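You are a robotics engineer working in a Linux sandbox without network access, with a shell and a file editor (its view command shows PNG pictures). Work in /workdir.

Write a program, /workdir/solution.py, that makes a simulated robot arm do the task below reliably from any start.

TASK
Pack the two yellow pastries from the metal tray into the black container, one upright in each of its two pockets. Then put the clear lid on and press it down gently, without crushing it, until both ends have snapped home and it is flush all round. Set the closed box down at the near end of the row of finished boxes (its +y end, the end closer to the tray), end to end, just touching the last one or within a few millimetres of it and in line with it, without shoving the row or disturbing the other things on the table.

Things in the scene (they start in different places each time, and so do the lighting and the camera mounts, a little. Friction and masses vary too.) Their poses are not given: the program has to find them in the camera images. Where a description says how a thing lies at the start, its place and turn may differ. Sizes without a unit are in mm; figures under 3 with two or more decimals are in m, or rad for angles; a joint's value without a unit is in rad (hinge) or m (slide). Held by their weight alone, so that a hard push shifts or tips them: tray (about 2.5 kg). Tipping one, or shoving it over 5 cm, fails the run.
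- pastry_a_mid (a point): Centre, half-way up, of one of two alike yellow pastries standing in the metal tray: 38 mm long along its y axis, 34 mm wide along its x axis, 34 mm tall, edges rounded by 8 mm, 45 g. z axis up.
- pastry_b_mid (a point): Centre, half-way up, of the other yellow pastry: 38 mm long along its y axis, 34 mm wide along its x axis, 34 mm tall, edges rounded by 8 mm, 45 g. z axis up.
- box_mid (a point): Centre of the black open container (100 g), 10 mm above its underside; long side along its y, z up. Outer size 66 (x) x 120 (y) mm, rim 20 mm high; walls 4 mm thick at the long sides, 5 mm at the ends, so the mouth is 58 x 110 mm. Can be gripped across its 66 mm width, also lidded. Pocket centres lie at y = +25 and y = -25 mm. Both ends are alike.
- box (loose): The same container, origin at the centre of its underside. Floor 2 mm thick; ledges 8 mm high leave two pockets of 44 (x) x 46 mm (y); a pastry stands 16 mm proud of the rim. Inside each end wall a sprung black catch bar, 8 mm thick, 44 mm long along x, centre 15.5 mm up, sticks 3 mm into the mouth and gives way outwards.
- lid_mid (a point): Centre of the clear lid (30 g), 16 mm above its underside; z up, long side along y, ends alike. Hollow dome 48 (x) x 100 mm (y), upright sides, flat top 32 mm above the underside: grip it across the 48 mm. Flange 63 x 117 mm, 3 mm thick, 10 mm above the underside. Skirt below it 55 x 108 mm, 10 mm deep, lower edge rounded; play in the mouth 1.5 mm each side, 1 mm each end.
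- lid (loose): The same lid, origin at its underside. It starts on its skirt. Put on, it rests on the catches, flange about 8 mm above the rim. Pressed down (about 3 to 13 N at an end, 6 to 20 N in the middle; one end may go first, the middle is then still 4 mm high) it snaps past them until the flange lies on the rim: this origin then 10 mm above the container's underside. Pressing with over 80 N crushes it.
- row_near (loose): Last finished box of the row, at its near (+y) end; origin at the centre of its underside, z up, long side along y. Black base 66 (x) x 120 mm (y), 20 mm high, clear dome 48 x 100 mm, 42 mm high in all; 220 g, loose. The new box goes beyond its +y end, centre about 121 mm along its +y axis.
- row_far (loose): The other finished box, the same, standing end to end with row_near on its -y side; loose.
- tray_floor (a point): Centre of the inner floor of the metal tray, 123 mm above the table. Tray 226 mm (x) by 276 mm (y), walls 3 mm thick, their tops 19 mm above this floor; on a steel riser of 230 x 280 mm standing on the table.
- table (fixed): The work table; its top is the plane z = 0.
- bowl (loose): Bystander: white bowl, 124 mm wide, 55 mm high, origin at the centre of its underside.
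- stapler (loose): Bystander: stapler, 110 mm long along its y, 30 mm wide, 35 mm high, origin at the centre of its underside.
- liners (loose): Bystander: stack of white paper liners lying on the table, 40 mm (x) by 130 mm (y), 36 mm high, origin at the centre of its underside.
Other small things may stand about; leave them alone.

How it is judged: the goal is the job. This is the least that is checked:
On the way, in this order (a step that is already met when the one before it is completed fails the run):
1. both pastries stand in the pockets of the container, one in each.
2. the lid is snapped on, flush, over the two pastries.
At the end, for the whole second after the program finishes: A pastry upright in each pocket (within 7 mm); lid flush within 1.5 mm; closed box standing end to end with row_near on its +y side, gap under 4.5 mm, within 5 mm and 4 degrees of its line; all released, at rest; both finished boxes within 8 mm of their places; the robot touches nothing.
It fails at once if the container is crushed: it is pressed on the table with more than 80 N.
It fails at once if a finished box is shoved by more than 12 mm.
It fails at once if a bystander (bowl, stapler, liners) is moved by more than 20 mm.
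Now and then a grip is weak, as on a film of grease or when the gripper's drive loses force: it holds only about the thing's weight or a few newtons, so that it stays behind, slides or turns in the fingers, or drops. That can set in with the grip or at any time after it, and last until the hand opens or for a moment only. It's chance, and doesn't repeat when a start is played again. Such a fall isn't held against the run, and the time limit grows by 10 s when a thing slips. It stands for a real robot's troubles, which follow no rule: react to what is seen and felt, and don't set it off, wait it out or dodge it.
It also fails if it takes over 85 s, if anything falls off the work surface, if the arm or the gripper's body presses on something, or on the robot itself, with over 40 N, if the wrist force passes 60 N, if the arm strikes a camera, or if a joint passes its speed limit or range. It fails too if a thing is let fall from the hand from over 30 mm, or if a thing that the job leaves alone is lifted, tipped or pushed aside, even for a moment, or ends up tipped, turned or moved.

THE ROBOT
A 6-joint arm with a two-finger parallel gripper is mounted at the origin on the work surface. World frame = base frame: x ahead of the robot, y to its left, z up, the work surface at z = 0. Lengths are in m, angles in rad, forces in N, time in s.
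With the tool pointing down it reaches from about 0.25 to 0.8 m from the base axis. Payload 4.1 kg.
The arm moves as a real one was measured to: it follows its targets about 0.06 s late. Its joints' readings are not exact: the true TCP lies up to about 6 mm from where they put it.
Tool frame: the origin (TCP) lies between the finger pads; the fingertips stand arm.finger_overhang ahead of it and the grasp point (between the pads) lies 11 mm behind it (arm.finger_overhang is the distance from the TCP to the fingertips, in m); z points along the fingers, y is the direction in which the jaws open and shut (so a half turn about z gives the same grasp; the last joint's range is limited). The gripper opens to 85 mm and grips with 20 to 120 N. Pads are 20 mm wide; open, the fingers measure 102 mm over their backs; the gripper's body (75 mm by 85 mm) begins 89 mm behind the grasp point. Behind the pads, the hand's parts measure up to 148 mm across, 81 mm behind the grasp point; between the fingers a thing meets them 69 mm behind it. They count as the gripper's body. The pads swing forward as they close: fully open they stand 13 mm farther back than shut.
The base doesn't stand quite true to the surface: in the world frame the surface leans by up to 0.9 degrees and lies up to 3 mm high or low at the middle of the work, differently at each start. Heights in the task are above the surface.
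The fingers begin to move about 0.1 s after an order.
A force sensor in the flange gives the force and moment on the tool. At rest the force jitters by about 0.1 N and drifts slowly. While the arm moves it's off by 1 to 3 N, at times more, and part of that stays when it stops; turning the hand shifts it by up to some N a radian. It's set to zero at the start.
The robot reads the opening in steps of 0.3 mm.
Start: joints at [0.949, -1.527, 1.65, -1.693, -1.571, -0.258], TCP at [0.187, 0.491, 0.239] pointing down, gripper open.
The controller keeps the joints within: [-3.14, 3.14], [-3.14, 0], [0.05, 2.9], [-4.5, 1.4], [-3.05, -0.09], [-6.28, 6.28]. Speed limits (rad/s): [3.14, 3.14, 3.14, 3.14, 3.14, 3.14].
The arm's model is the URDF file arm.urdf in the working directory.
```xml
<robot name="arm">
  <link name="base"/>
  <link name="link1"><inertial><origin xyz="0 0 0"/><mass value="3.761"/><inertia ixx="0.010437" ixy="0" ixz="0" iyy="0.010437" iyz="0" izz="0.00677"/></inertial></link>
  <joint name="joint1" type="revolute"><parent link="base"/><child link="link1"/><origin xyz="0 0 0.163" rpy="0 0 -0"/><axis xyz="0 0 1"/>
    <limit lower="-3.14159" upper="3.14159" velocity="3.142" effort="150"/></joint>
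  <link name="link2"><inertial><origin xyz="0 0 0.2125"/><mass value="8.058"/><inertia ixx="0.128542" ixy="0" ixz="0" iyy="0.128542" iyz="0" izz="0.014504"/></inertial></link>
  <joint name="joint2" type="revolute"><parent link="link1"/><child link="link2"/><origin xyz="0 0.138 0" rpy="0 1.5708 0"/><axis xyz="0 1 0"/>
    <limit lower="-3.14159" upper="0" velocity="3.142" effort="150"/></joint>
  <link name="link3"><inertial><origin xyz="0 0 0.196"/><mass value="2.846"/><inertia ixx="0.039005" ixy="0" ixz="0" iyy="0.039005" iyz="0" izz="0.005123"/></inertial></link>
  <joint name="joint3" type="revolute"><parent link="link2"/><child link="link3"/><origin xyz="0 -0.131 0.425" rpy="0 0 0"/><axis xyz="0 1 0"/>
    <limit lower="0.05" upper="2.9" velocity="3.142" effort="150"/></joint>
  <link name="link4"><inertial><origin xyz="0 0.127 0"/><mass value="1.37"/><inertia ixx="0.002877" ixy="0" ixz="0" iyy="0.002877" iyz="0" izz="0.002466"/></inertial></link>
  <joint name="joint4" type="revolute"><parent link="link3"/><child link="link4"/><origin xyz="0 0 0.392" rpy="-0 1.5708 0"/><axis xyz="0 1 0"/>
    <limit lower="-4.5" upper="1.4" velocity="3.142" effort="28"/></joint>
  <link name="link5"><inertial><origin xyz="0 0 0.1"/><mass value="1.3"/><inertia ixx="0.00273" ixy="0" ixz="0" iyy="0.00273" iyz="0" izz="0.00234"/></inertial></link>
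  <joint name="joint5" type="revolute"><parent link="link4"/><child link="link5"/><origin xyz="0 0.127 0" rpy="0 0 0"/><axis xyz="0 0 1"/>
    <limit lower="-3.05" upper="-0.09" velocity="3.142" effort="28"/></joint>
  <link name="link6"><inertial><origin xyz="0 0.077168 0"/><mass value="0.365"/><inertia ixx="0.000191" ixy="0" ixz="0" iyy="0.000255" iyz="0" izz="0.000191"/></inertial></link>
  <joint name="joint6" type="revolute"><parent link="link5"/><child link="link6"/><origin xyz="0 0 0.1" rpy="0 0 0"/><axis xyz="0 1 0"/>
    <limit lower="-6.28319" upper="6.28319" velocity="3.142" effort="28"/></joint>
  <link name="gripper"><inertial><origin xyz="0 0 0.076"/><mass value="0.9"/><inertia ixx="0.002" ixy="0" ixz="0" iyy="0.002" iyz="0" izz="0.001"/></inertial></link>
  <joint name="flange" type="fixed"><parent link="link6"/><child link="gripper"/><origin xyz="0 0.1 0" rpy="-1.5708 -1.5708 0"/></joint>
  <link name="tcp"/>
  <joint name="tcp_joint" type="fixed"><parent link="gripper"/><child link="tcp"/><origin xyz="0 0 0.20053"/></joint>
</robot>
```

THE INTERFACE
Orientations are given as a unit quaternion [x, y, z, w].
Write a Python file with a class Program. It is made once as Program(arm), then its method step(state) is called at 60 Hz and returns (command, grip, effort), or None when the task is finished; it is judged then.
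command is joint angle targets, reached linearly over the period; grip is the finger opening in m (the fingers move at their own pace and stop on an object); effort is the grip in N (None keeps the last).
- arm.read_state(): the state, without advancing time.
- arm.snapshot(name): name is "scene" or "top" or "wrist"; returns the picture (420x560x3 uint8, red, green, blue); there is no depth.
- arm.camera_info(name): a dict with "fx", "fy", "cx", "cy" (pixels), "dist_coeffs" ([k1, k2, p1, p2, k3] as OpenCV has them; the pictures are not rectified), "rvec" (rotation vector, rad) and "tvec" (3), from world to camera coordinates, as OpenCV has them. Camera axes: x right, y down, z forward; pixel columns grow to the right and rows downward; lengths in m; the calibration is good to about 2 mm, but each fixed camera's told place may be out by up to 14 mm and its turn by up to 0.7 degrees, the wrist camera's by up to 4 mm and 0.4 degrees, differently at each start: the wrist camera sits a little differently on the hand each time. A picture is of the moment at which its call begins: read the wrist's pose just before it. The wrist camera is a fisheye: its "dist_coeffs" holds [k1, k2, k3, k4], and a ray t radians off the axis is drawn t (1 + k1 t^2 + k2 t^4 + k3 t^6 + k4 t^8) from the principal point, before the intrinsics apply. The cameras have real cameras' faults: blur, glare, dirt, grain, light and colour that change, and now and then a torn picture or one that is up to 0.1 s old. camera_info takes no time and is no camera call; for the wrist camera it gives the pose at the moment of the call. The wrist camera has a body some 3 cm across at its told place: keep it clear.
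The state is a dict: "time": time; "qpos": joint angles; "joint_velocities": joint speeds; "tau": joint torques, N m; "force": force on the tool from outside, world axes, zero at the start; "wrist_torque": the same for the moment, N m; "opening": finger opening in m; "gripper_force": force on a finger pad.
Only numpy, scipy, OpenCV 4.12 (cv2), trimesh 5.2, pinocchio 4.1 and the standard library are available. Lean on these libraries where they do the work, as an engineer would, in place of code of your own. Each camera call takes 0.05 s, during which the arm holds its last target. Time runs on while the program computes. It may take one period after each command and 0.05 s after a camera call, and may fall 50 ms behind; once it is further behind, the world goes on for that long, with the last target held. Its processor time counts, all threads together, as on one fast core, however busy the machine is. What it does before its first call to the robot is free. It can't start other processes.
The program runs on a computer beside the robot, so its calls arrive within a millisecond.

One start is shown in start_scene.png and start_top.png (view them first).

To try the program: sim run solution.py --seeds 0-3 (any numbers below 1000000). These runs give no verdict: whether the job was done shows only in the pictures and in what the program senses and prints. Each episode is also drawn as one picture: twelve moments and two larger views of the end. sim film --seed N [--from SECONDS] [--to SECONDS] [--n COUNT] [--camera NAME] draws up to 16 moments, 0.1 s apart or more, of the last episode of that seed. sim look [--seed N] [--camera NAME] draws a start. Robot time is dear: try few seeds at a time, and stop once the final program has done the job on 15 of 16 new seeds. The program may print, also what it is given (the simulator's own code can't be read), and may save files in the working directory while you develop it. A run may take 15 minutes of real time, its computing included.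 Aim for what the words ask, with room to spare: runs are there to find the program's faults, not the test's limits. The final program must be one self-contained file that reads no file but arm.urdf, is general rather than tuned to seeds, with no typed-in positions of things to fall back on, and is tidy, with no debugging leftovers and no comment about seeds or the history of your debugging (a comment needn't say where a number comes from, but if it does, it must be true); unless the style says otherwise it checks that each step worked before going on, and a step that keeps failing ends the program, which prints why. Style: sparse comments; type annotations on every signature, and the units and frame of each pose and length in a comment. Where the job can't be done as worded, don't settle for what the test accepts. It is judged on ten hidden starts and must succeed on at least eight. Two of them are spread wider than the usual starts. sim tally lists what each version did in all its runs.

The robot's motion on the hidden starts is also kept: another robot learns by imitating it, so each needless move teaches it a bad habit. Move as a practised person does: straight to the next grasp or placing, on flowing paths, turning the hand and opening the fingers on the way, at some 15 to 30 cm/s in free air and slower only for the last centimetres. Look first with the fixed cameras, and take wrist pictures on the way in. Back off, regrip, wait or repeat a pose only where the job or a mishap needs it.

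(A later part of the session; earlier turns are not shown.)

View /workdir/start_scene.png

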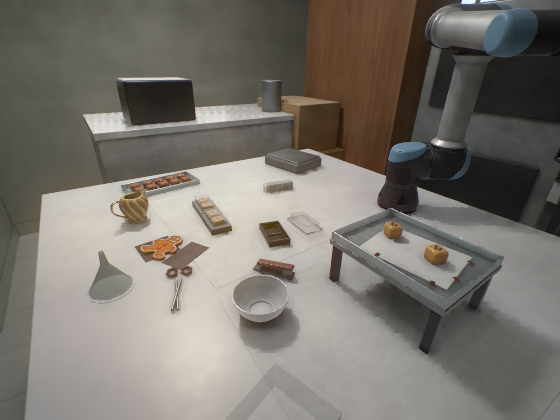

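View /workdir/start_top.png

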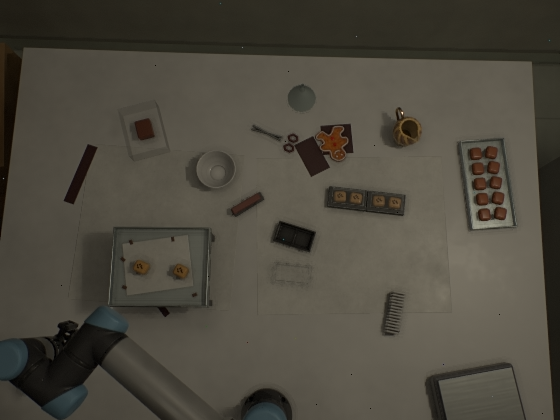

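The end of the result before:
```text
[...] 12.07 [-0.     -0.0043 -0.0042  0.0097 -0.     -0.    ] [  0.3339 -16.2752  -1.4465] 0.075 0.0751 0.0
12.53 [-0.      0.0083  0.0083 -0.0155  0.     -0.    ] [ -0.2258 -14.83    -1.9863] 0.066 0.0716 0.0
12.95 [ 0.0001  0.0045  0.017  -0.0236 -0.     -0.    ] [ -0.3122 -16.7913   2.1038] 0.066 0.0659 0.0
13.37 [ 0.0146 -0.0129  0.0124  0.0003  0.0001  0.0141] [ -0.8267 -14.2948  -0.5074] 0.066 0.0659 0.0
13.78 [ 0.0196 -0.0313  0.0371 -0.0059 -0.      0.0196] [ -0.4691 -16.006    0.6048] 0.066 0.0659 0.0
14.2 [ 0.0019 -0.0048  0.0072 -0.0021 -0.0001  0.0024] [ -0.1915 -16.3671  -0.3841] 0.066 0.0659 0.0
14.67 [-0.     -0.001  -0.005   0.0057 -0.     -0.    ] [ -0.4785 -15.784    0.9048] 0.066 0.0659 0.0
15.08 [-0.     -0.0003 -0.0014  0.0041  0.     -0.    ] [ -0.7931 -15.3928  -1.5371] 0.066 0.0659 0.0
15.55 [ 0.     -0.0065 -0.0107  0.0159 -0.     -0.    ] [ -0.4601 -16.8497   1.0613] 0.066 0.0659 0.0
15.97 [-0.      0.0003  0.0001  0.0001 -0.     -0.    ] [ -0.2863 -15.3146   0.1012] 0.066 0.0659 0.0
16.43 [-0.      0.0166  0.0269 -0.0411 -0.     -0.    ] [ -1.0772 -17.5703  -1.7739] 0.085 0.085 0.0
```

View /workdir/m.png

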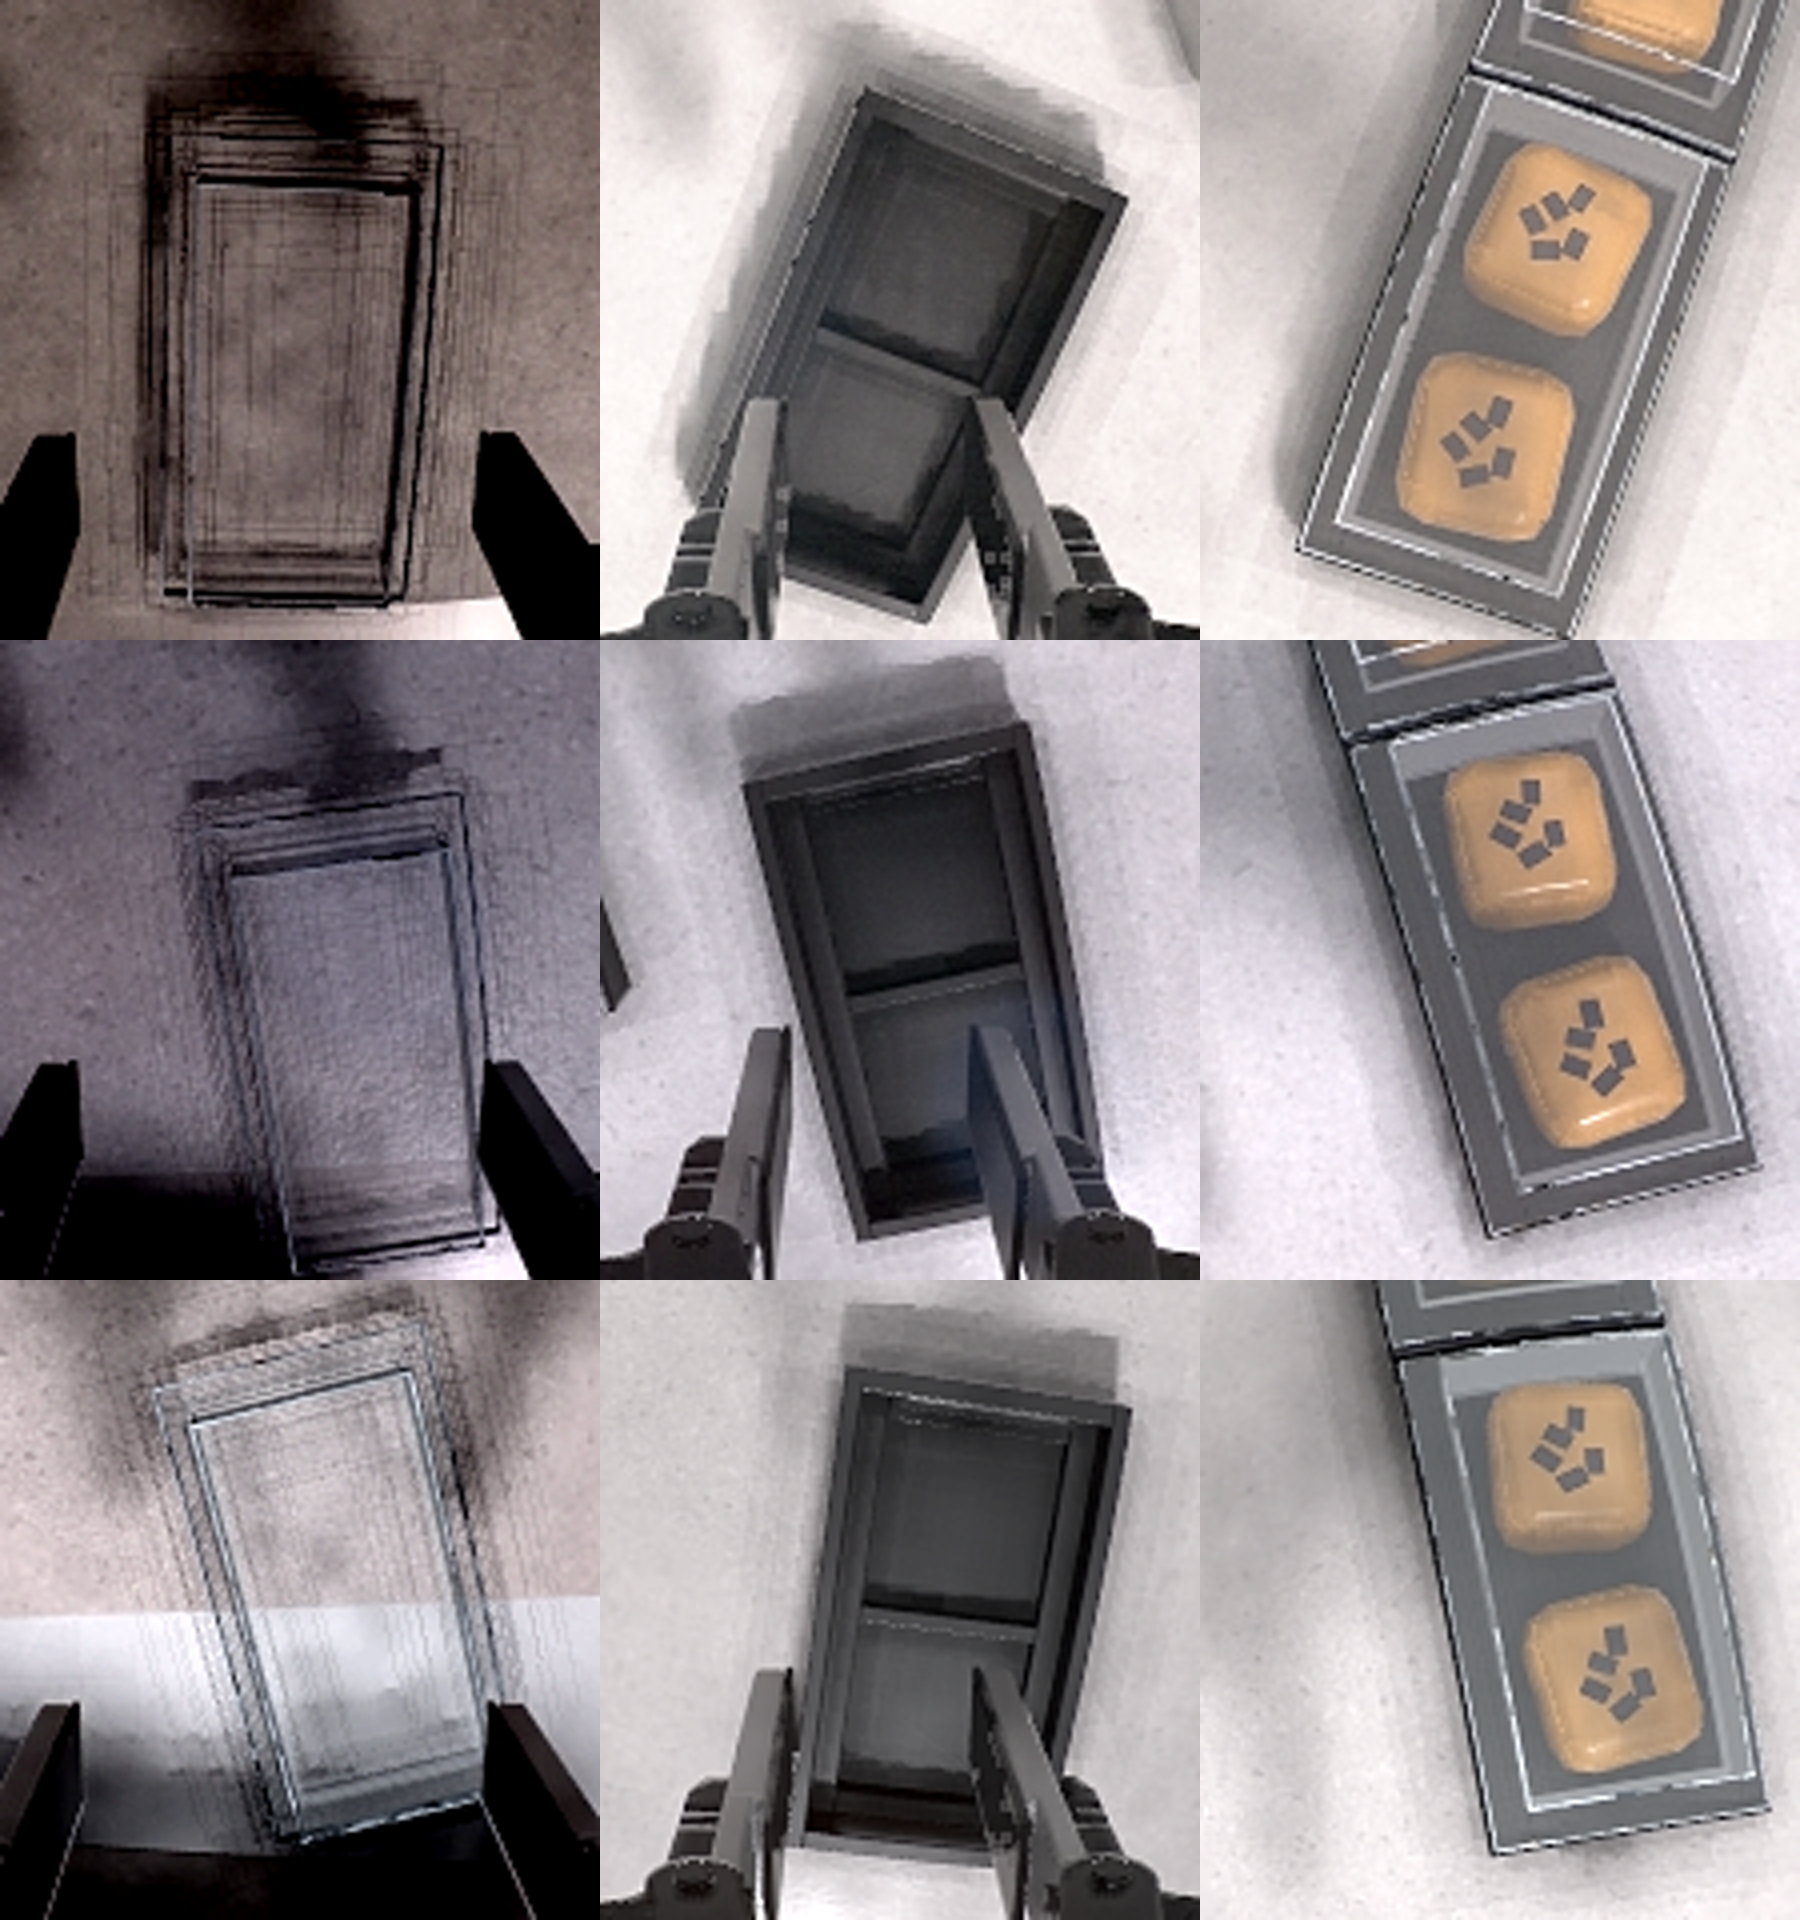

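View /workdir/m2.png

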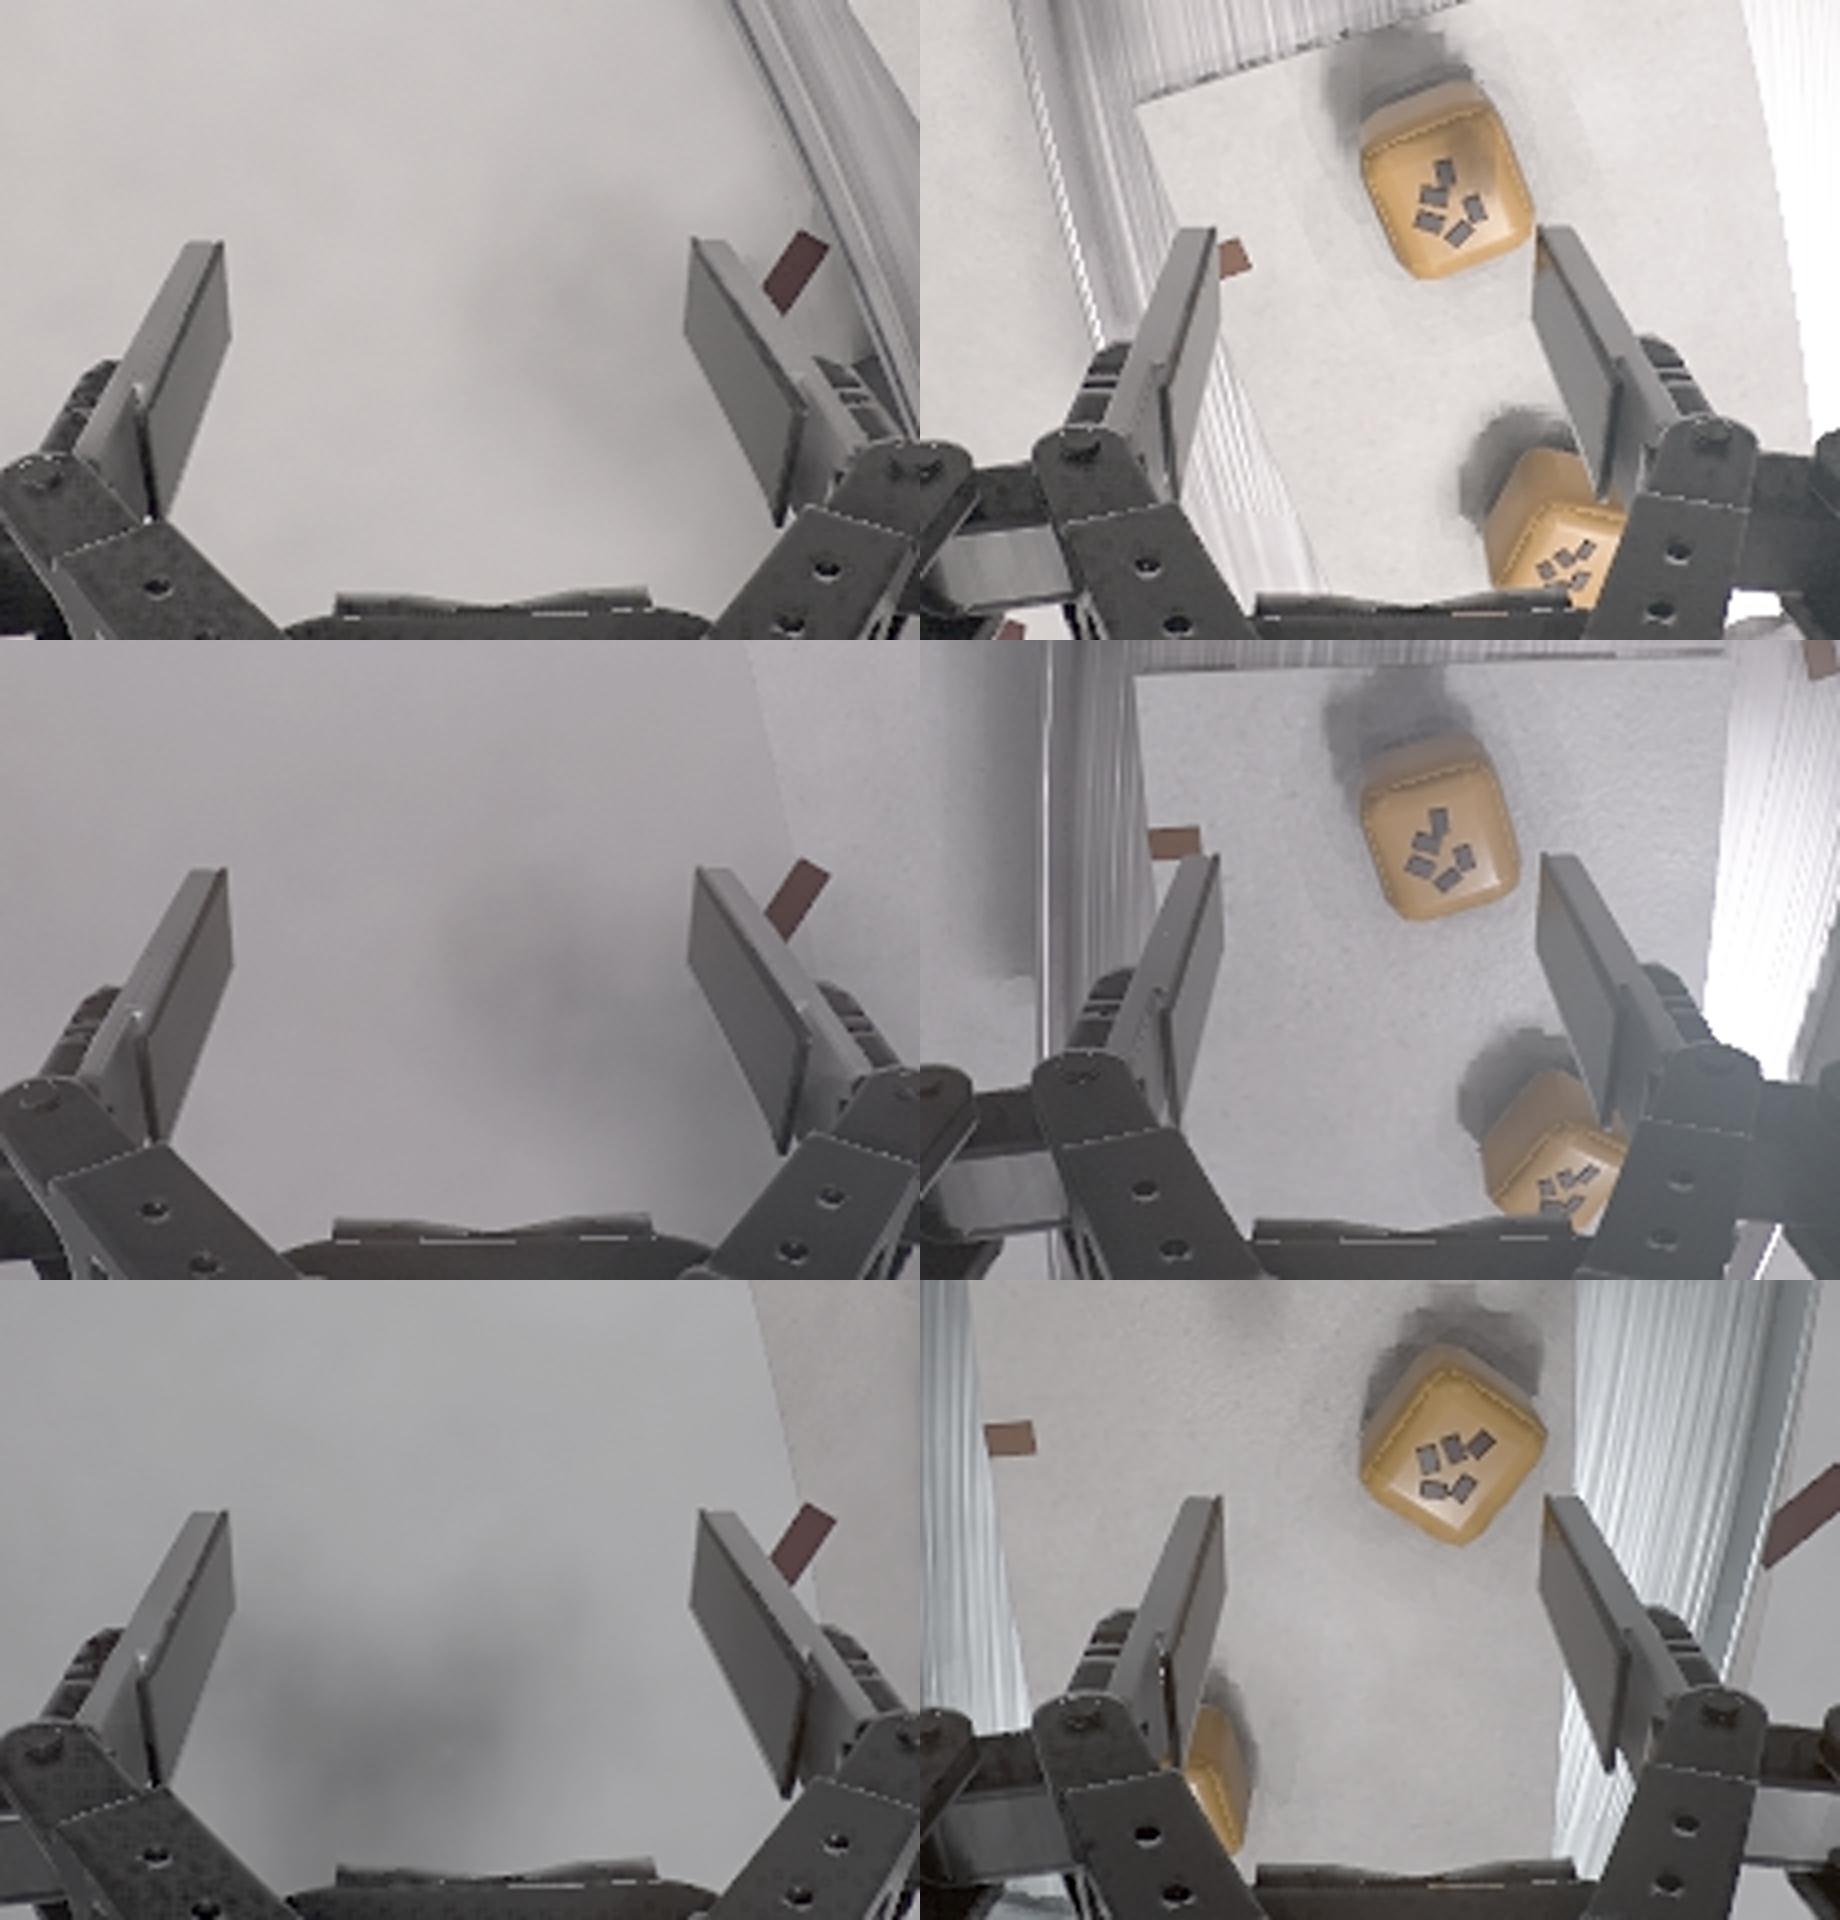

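```bash
cd /workdir; cat > vis.py <<'E'
from __future__ import annotations
import itertools
from dataclasses import dataclass
from typing import Callable
import cv2
import numpy as np
from scipy.ndimage import gaussian_filter1d
from scipy.spatial.transform import Rotation
cv2.setNumThreads(1)
Array=np.ndarray

def frame(xyz, yaw=0.0):
    T=np.eye(4);c,s=np.cos(yaw),np.sin(yaw);T[:2,:2]=[[c,-s],[s,c]];T[:3,3]=xyz;return T
def nudge(d):
    T=np.eye(4);T[:3,:3]=cv2.Rodrigues(np.asarray(d[3:],float))[0];T[:3,3]=d[:3];return T
def apply(T,P): return P@T[:3,:3].T+T[:3,3]
def yaw_of(T): return np.arctan2(T[1,0],T[0,0])
def cuboid(xs,ys,zs): return np.array(list(itertools.product(xs,ys,zs)),float)

class View:
    def __init__(s,info,image):
        s.K=np.array([[info['fx'],0,info['cx']],[0,info['fy'],info['cy']],[0,0,1.]])
        s.dist=np.asarray(info['dist_coeffs'],float);s.lens=cv2.fisheye if len(s.dist)==4 else cv2
        s.pose=np.linalg.inv(nudge(np.r_[info['tvec'],info['rvec']]))
        s.rgb=image
        rgb=image.astype(np.float32)
        s.grey=cv2.cvtColor(rgb,cv2.COLOR_RGB2GRAY)
        white=np.median(rgb[60:300:6,100:460:6].reshape(-1,3),axis=0)
        s.grey/=white.mean()
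        r,g,b=cv2.split(rgb/white)
        s.yellow=(np.minimum(r,1.4*g)-b)/(r+b+0.3)
        s.clear=np.ones(image.shape[:2],np.uint8)
    def project(s,P):
        C=apply(np.linalg.inv(s.pose),P.reshape(-1,3))
        uv=s.lens.projectPoints(C[:,None],np.zeros(3),np.zeros(3),s.K,s.dist)[0]
        return uv.reshape(*P.shape[:-1],2)
    def hide(s,P,margin=2):
        h=cv2.convexHull(np.round(s.project(P)).astype(np.int32))
        cv2.fillConvexPoly(s.clear,h,0);cv2.polylines(s.clear,[h],True,0,2*margin+1)
    def plan(s,img,origin,res,size):
        H=(np.linalg.inv(s.pose)@origin)[:3][:,[0,1,3]]*[res,res,1]
        mx,my=s.lens.initUndistortRectifyMap(s.K,s.dist,np.linalg.inv(H),np.eye(3),size,cv2.CV_32FC1)
        return cv2.remap(img,mx,my,cv2.INTER_LINEAR,borderMode=cv2.BORDER_REPLICATE)

def pieces(loop,length,closed=True):
    out=[]
    for a,b in zip(loop,np.roll(loop,-1,0)) if closed else zip(loop[:-1],loop[1:]):
        t=np.linspace(0,1,max(1,round(np.linalg.norm(b-a)/length))+1)[:,None]
        p=a+t*(b-a);out.append(np.stack([p[:-1],p[1:]],1))
    return np.concatenate(out)
def outline(V,pose,view,length):
    C=apply(np.linalg.inv(view.pose)@pose,V)
    loop=V[cv2.convexHull((C[:,:2]/C[:,2:]).astype(np.float32),returnPoints=False)[:,0]]
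    loop=np.vstack([loop,loop[:1]]);along=np.r_[0,np.cumsum(np.linalg.norm(np.diff(loop,axis=0),axis=1))]
    if len(V)<=8: return pieces(loop[:-1],length)
    t=np.linspace(0,along[-1],round(along[-1]/length)+1)
    p=np.stack([np.interp(t,along,loop[:,k]) for k in range(3)],1)
    return np.stack([p[:-1],p[1:]],1)
def ring(hx,hy,z): return np.array([[hx,hy,z],[-hx,hy,z],[-hx,-hy,z],[hx,-hy,z]])

STEP=0.5
def profiles(view,img,E,pose,reach):
    P=apply(pose,E);uv=view.project(P)
    t=uv[:,1]-uv[:,0];n=np.stack([t[:,1],-t[:,0]],1)/(np.linalg.norm(t,axis=1)[:,None]+1e-9)
    mid=E.mean(1);eps=1e-4
    moved=view.project(np.stack([apply(pose@nudge(d),mid) for d in np.vstack([np.zeros(6),np.eye(6)*eps])]))
    J=np.einsum('kni,ni->nk',moved[1:]-moved[0],n)/eps
    d=np.arange(-reach-3,reach+3+STEP/2,STEP);a=np.linspace(0.1,0.9,6)
    S=(uv[:,0,None,None]+t[:,None,None]*a[:,None,None]+n[:,None,None]*d[:,None]).astype(np.float32).reshape(-1,len(d),2)
    prof=cv2.remap(img,S,None,cv2.INTER_LINEAR,borderMode=cv2.BORDER_REPLICATE).reshape(len(E),len(a),-1).mean(1)
    ok=cv2.remap(view.clear,S,None,cv2.INTER_NEAREST).reshape(len(E),len(a),-1).min(1)
    return prof,ok,J,d
def step_resp(prof):
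    g=gaussian_filter1d(prof,0.7/STEP,axis=1,order=1)/STEP/(gaussian_filter1d(prof,1.5/STEP,axis=1)+0.15)
    g=np.maximum(g,0);return g/(g+0.15)
def colour_resp(prof):
    g=np.maximum(-gaussian_filter1d(prof,1/STEP,axis=1,order=1)/STEP,0);return g/(g+0.04)
def line_resp(prof):
    g=np.abs(gaussian_filter1d(prof,0.6/STEP,axis=1,order=2))/STEP**2/(gaussian_filter1d(prof,1.5/STEP,axis=1)+0.15)
    return g/(g+0.06)

def fit(view,parts,pose,span,prior=None):
    """parts(pose)-> list of (edges,img,resp)"""
    span=np.array(span,float);free=span>0;sig=span[free]/1.5;total=np.zeros(free.sum())
    width=span[free]
    for it in range(4):
        R=[];Js=[];OK=[]
        pts=parts(pose)
        if it==0:
            J=np.vstack([profiles(view,img,E,pose,0)[2] for E,img,_ in pts])[:,free]
            px=np.abs(J).max(0)*width
            reach=int(min(np.linalg.norm(px),60))+3
        for E,img,resp in pts:
            prof,ok,J,d=profiles(view,img,E,pose,reach)
            R.append(resp(prof)*ok);Js.append(J[:,free]);OK.append(ok[:,len(d)//2])
        R=np.vstack(R);J=np.vstack(Js);OK=np.concatenate(OK);rows=np.arange(len(R))
        if it<2:
            px=np.abs(J).max(0)*width
            cell=0.7
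            while np.prod(2*np.ceil(px/cell-0.5)+1)>6000: cell*=1.15
            n=np.ceil(px/cell-0.5).astype(int)
            G=np.stack(np.meshgrid(*[np.arange(-k,k+1)*w/(k+0.5) for k,w in zip(n,width)],indexing='ij'),-1).reshape(-1,len(n))
            k=2*int(cell/STEP/2)+1
            Rm=cv2.dilate(R,np.ones((1,k),np.uint8))
            idx=np.clip(np.rint((G@J.T-d[0])/STEP).astype(np.int32),0,len(d)-1)
            sc=Rm.ravel()[idx+rows*len(d)].mean(1)-0.01*(((G+total)/sig)**2).sum(1)
            x=G[sc.argmax()];width=np.minimum(width,1.6*width/(n+0.5));reach=int(2*cell)+4
        else:
            c=len(d)//2;h=3
            k=R[:,c-h:c+h+1].argmax(1)+c-h;l,m,r=R[rows,k-1],R[rows,k],R[rows,k+1]
            peak=(m>=l)&(m>=r)&(m>0)
            off=d[k]+STEP*np.where(peak,0.5*(l-r)/np.minimum(l-2*m+r,-1e-9),0)
            x=np.zeros(len(sig))
            for _ in range(4):
                w=m*peak/(0.3**2+(off-J@x)**2)
                x=np.linalg.solve(J.T@(J*w[:,None])+np.diag(sig**-2),J.T@(w*off)-total/sig**2)
            score=float((m*peak*(np.abs(off-J@x)<0.8)).sum()/max(OK.sum(),0.5*len(OK)))
        dd=np.zeros(6);dd[free]=x;pose=pose@nudge(dd);total+=x
    return pose,score

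BOX=cuboid((-.033,.033),(-.06,.06),(0,.02))
import trimesh
_s=trimesh.creation.icosphere(2).vertices
PASTRY=_s*0.008+np.sign(np.round(_s,6))*[.009,.011,.009]
def box_parts(v): return lambda T:[(outline(BOX,T,v,0.012),v.grey,step_resp)]
def pastry_parts(v): return lambda T:[(outline(PASTRY,T,v,0.005),v.yellow,colour_resp)]
LID=np.vstack([pieces(ring(.0315,.0585,.013),.015),pieces(ring(.024,.05,.032),.015)])
def lid_parts(v): return lambda T:[(LID,v.grey,line_resp)]

def draw(v,parts,T,half=80,z=5,col=(0,0,255),stretch=True,c=None):
    E=np.vstack([p[0] for p in parts(T)]);uv=v.project(apply(T,E))
    c=np.round(uv.reshape(-1,2).mean(0)).astype(int) if c is None else np.array(c)
    im=cv2.getRectSubPix(v.rgb[...,::-1].copy(),(2*half+1,2*half+1),tuple(map(float,c))).astype(np.float32)
    if stretch:
        lo,hi=np.percentile(im,[stretch*1.0,99.8]);im=(im-lo)/(hi-lo)*255
    im=cv2.resize(np.clip(im,0,255).astype(np.uint8),None,fx=z,fy=z,interpolation=cv2.INTER_CUBIC)
    for p in uv.mean(1): cv2.circle(im,tuple(np.round(((p-c+half+.5)*z-.5)*16).astype(int)),22,col,-1,cv2.LINE_AA,4)
    return im
def grid(ims,n,f):
    ims=list(ims)
    while len(ims)%n: ims.append(ims[0]*0)
    cv2.imwrite(f,np.vstack([np.hstack(ims[i:i+n]) for i in range(0,len(ims),n)]))
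import pinocchio as pin
_m=pin.buildModelFromUrdf('arm.urdf');_D=_m.createData()
def fk(q):
    pin.framesForwardKinematics(_m,_D,q);return _D.oMf[_m.getFrameId('tcp')].homogeneous.copy()
np.set_printoptions(precision=2,suppress=True,linewidth=200)
E
cat > t1.py <<'E'
from vis import *
import pickle,time
def pads(w=.011,h=.0426,tip=-.005,t=.0075):
    out=[]
    for s in (1,-1):
        L=np.array([[-w,h,tip-.03],[-w,h,tip],[w,h,tip],[w,h+t,tip],[w,h+t,tip-.024]])*[1,s,1]
        out.append(pieces(L[::s],.005,False))
    return np.vstack(out)
ims=[]
for s in range(16):
    d=pickle.load(open(f'data/p0_{s}.pkl','rb'));v=View(d['wrist'][0],d['wrist'][1][0]);T=fk(d['state']['qpos'])
    E=pads();parts=lambda T:[(E,v.grey,step_resp)]
    t=time.time();F,sc=fit(v,parts,T,[.007,.007,.007,0,0,.008]);t=time.time()-t
    X=np.linalg.inv(T)@F;print(s,X[:3,3]*1e3,round(np.degrees(yaw_of(X)),2),round(sc,2),round(t,3))
    ims.append(draw(v,parts,F,z=5)[250:600])
grid(ims[:10],2,'m.png')
E
python3 t1.py
```

View /workdir/m.png

```text
0 [-3.57  1.98 -3.62] -0.02 0.21 0.014
1 [-4.23 -1.7  -2.61] 0.01 0.3 0.009
2 [-0.75  1.87 -2.82] 0.17 0.33 0.006
3 [ 1.82  0.94 -4.05] -0.02 0.38 0.007
4 [-1.5   0.58  2.71] -0.05 0.31 0.007
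5 [0.76 1.56 1.06] 0.31 0.3 0.007
6 [-2.39  1.8  -3.6 ] -0.02 0.23 0.007
7 [-2.52 -0.37 -1.6 ] 0.01 0.31 0.007
8 [-3.4  -0.24 -2.88] -0.06 0.36 0.007
9 [-1.8   2.41 -2.26] 0.07 0.23 0.01
10 [-4.4  -1.9   0.58] 0.07 0.31 0.01
11 [-3.07  3.07 -3.9 ] -0.12 0.27 0.007
12 [-1.04  0.92 -3.23] 0.13 0.33 0.007
13 [-1.96  3.43 -3.08] 0.12 0.26 0.007
14 [ 0.61  1.87 -3.72] 0.09 0.32 0.007
15 [-2.   -2.47 -3.09] 0.12 0.33 0.007
```

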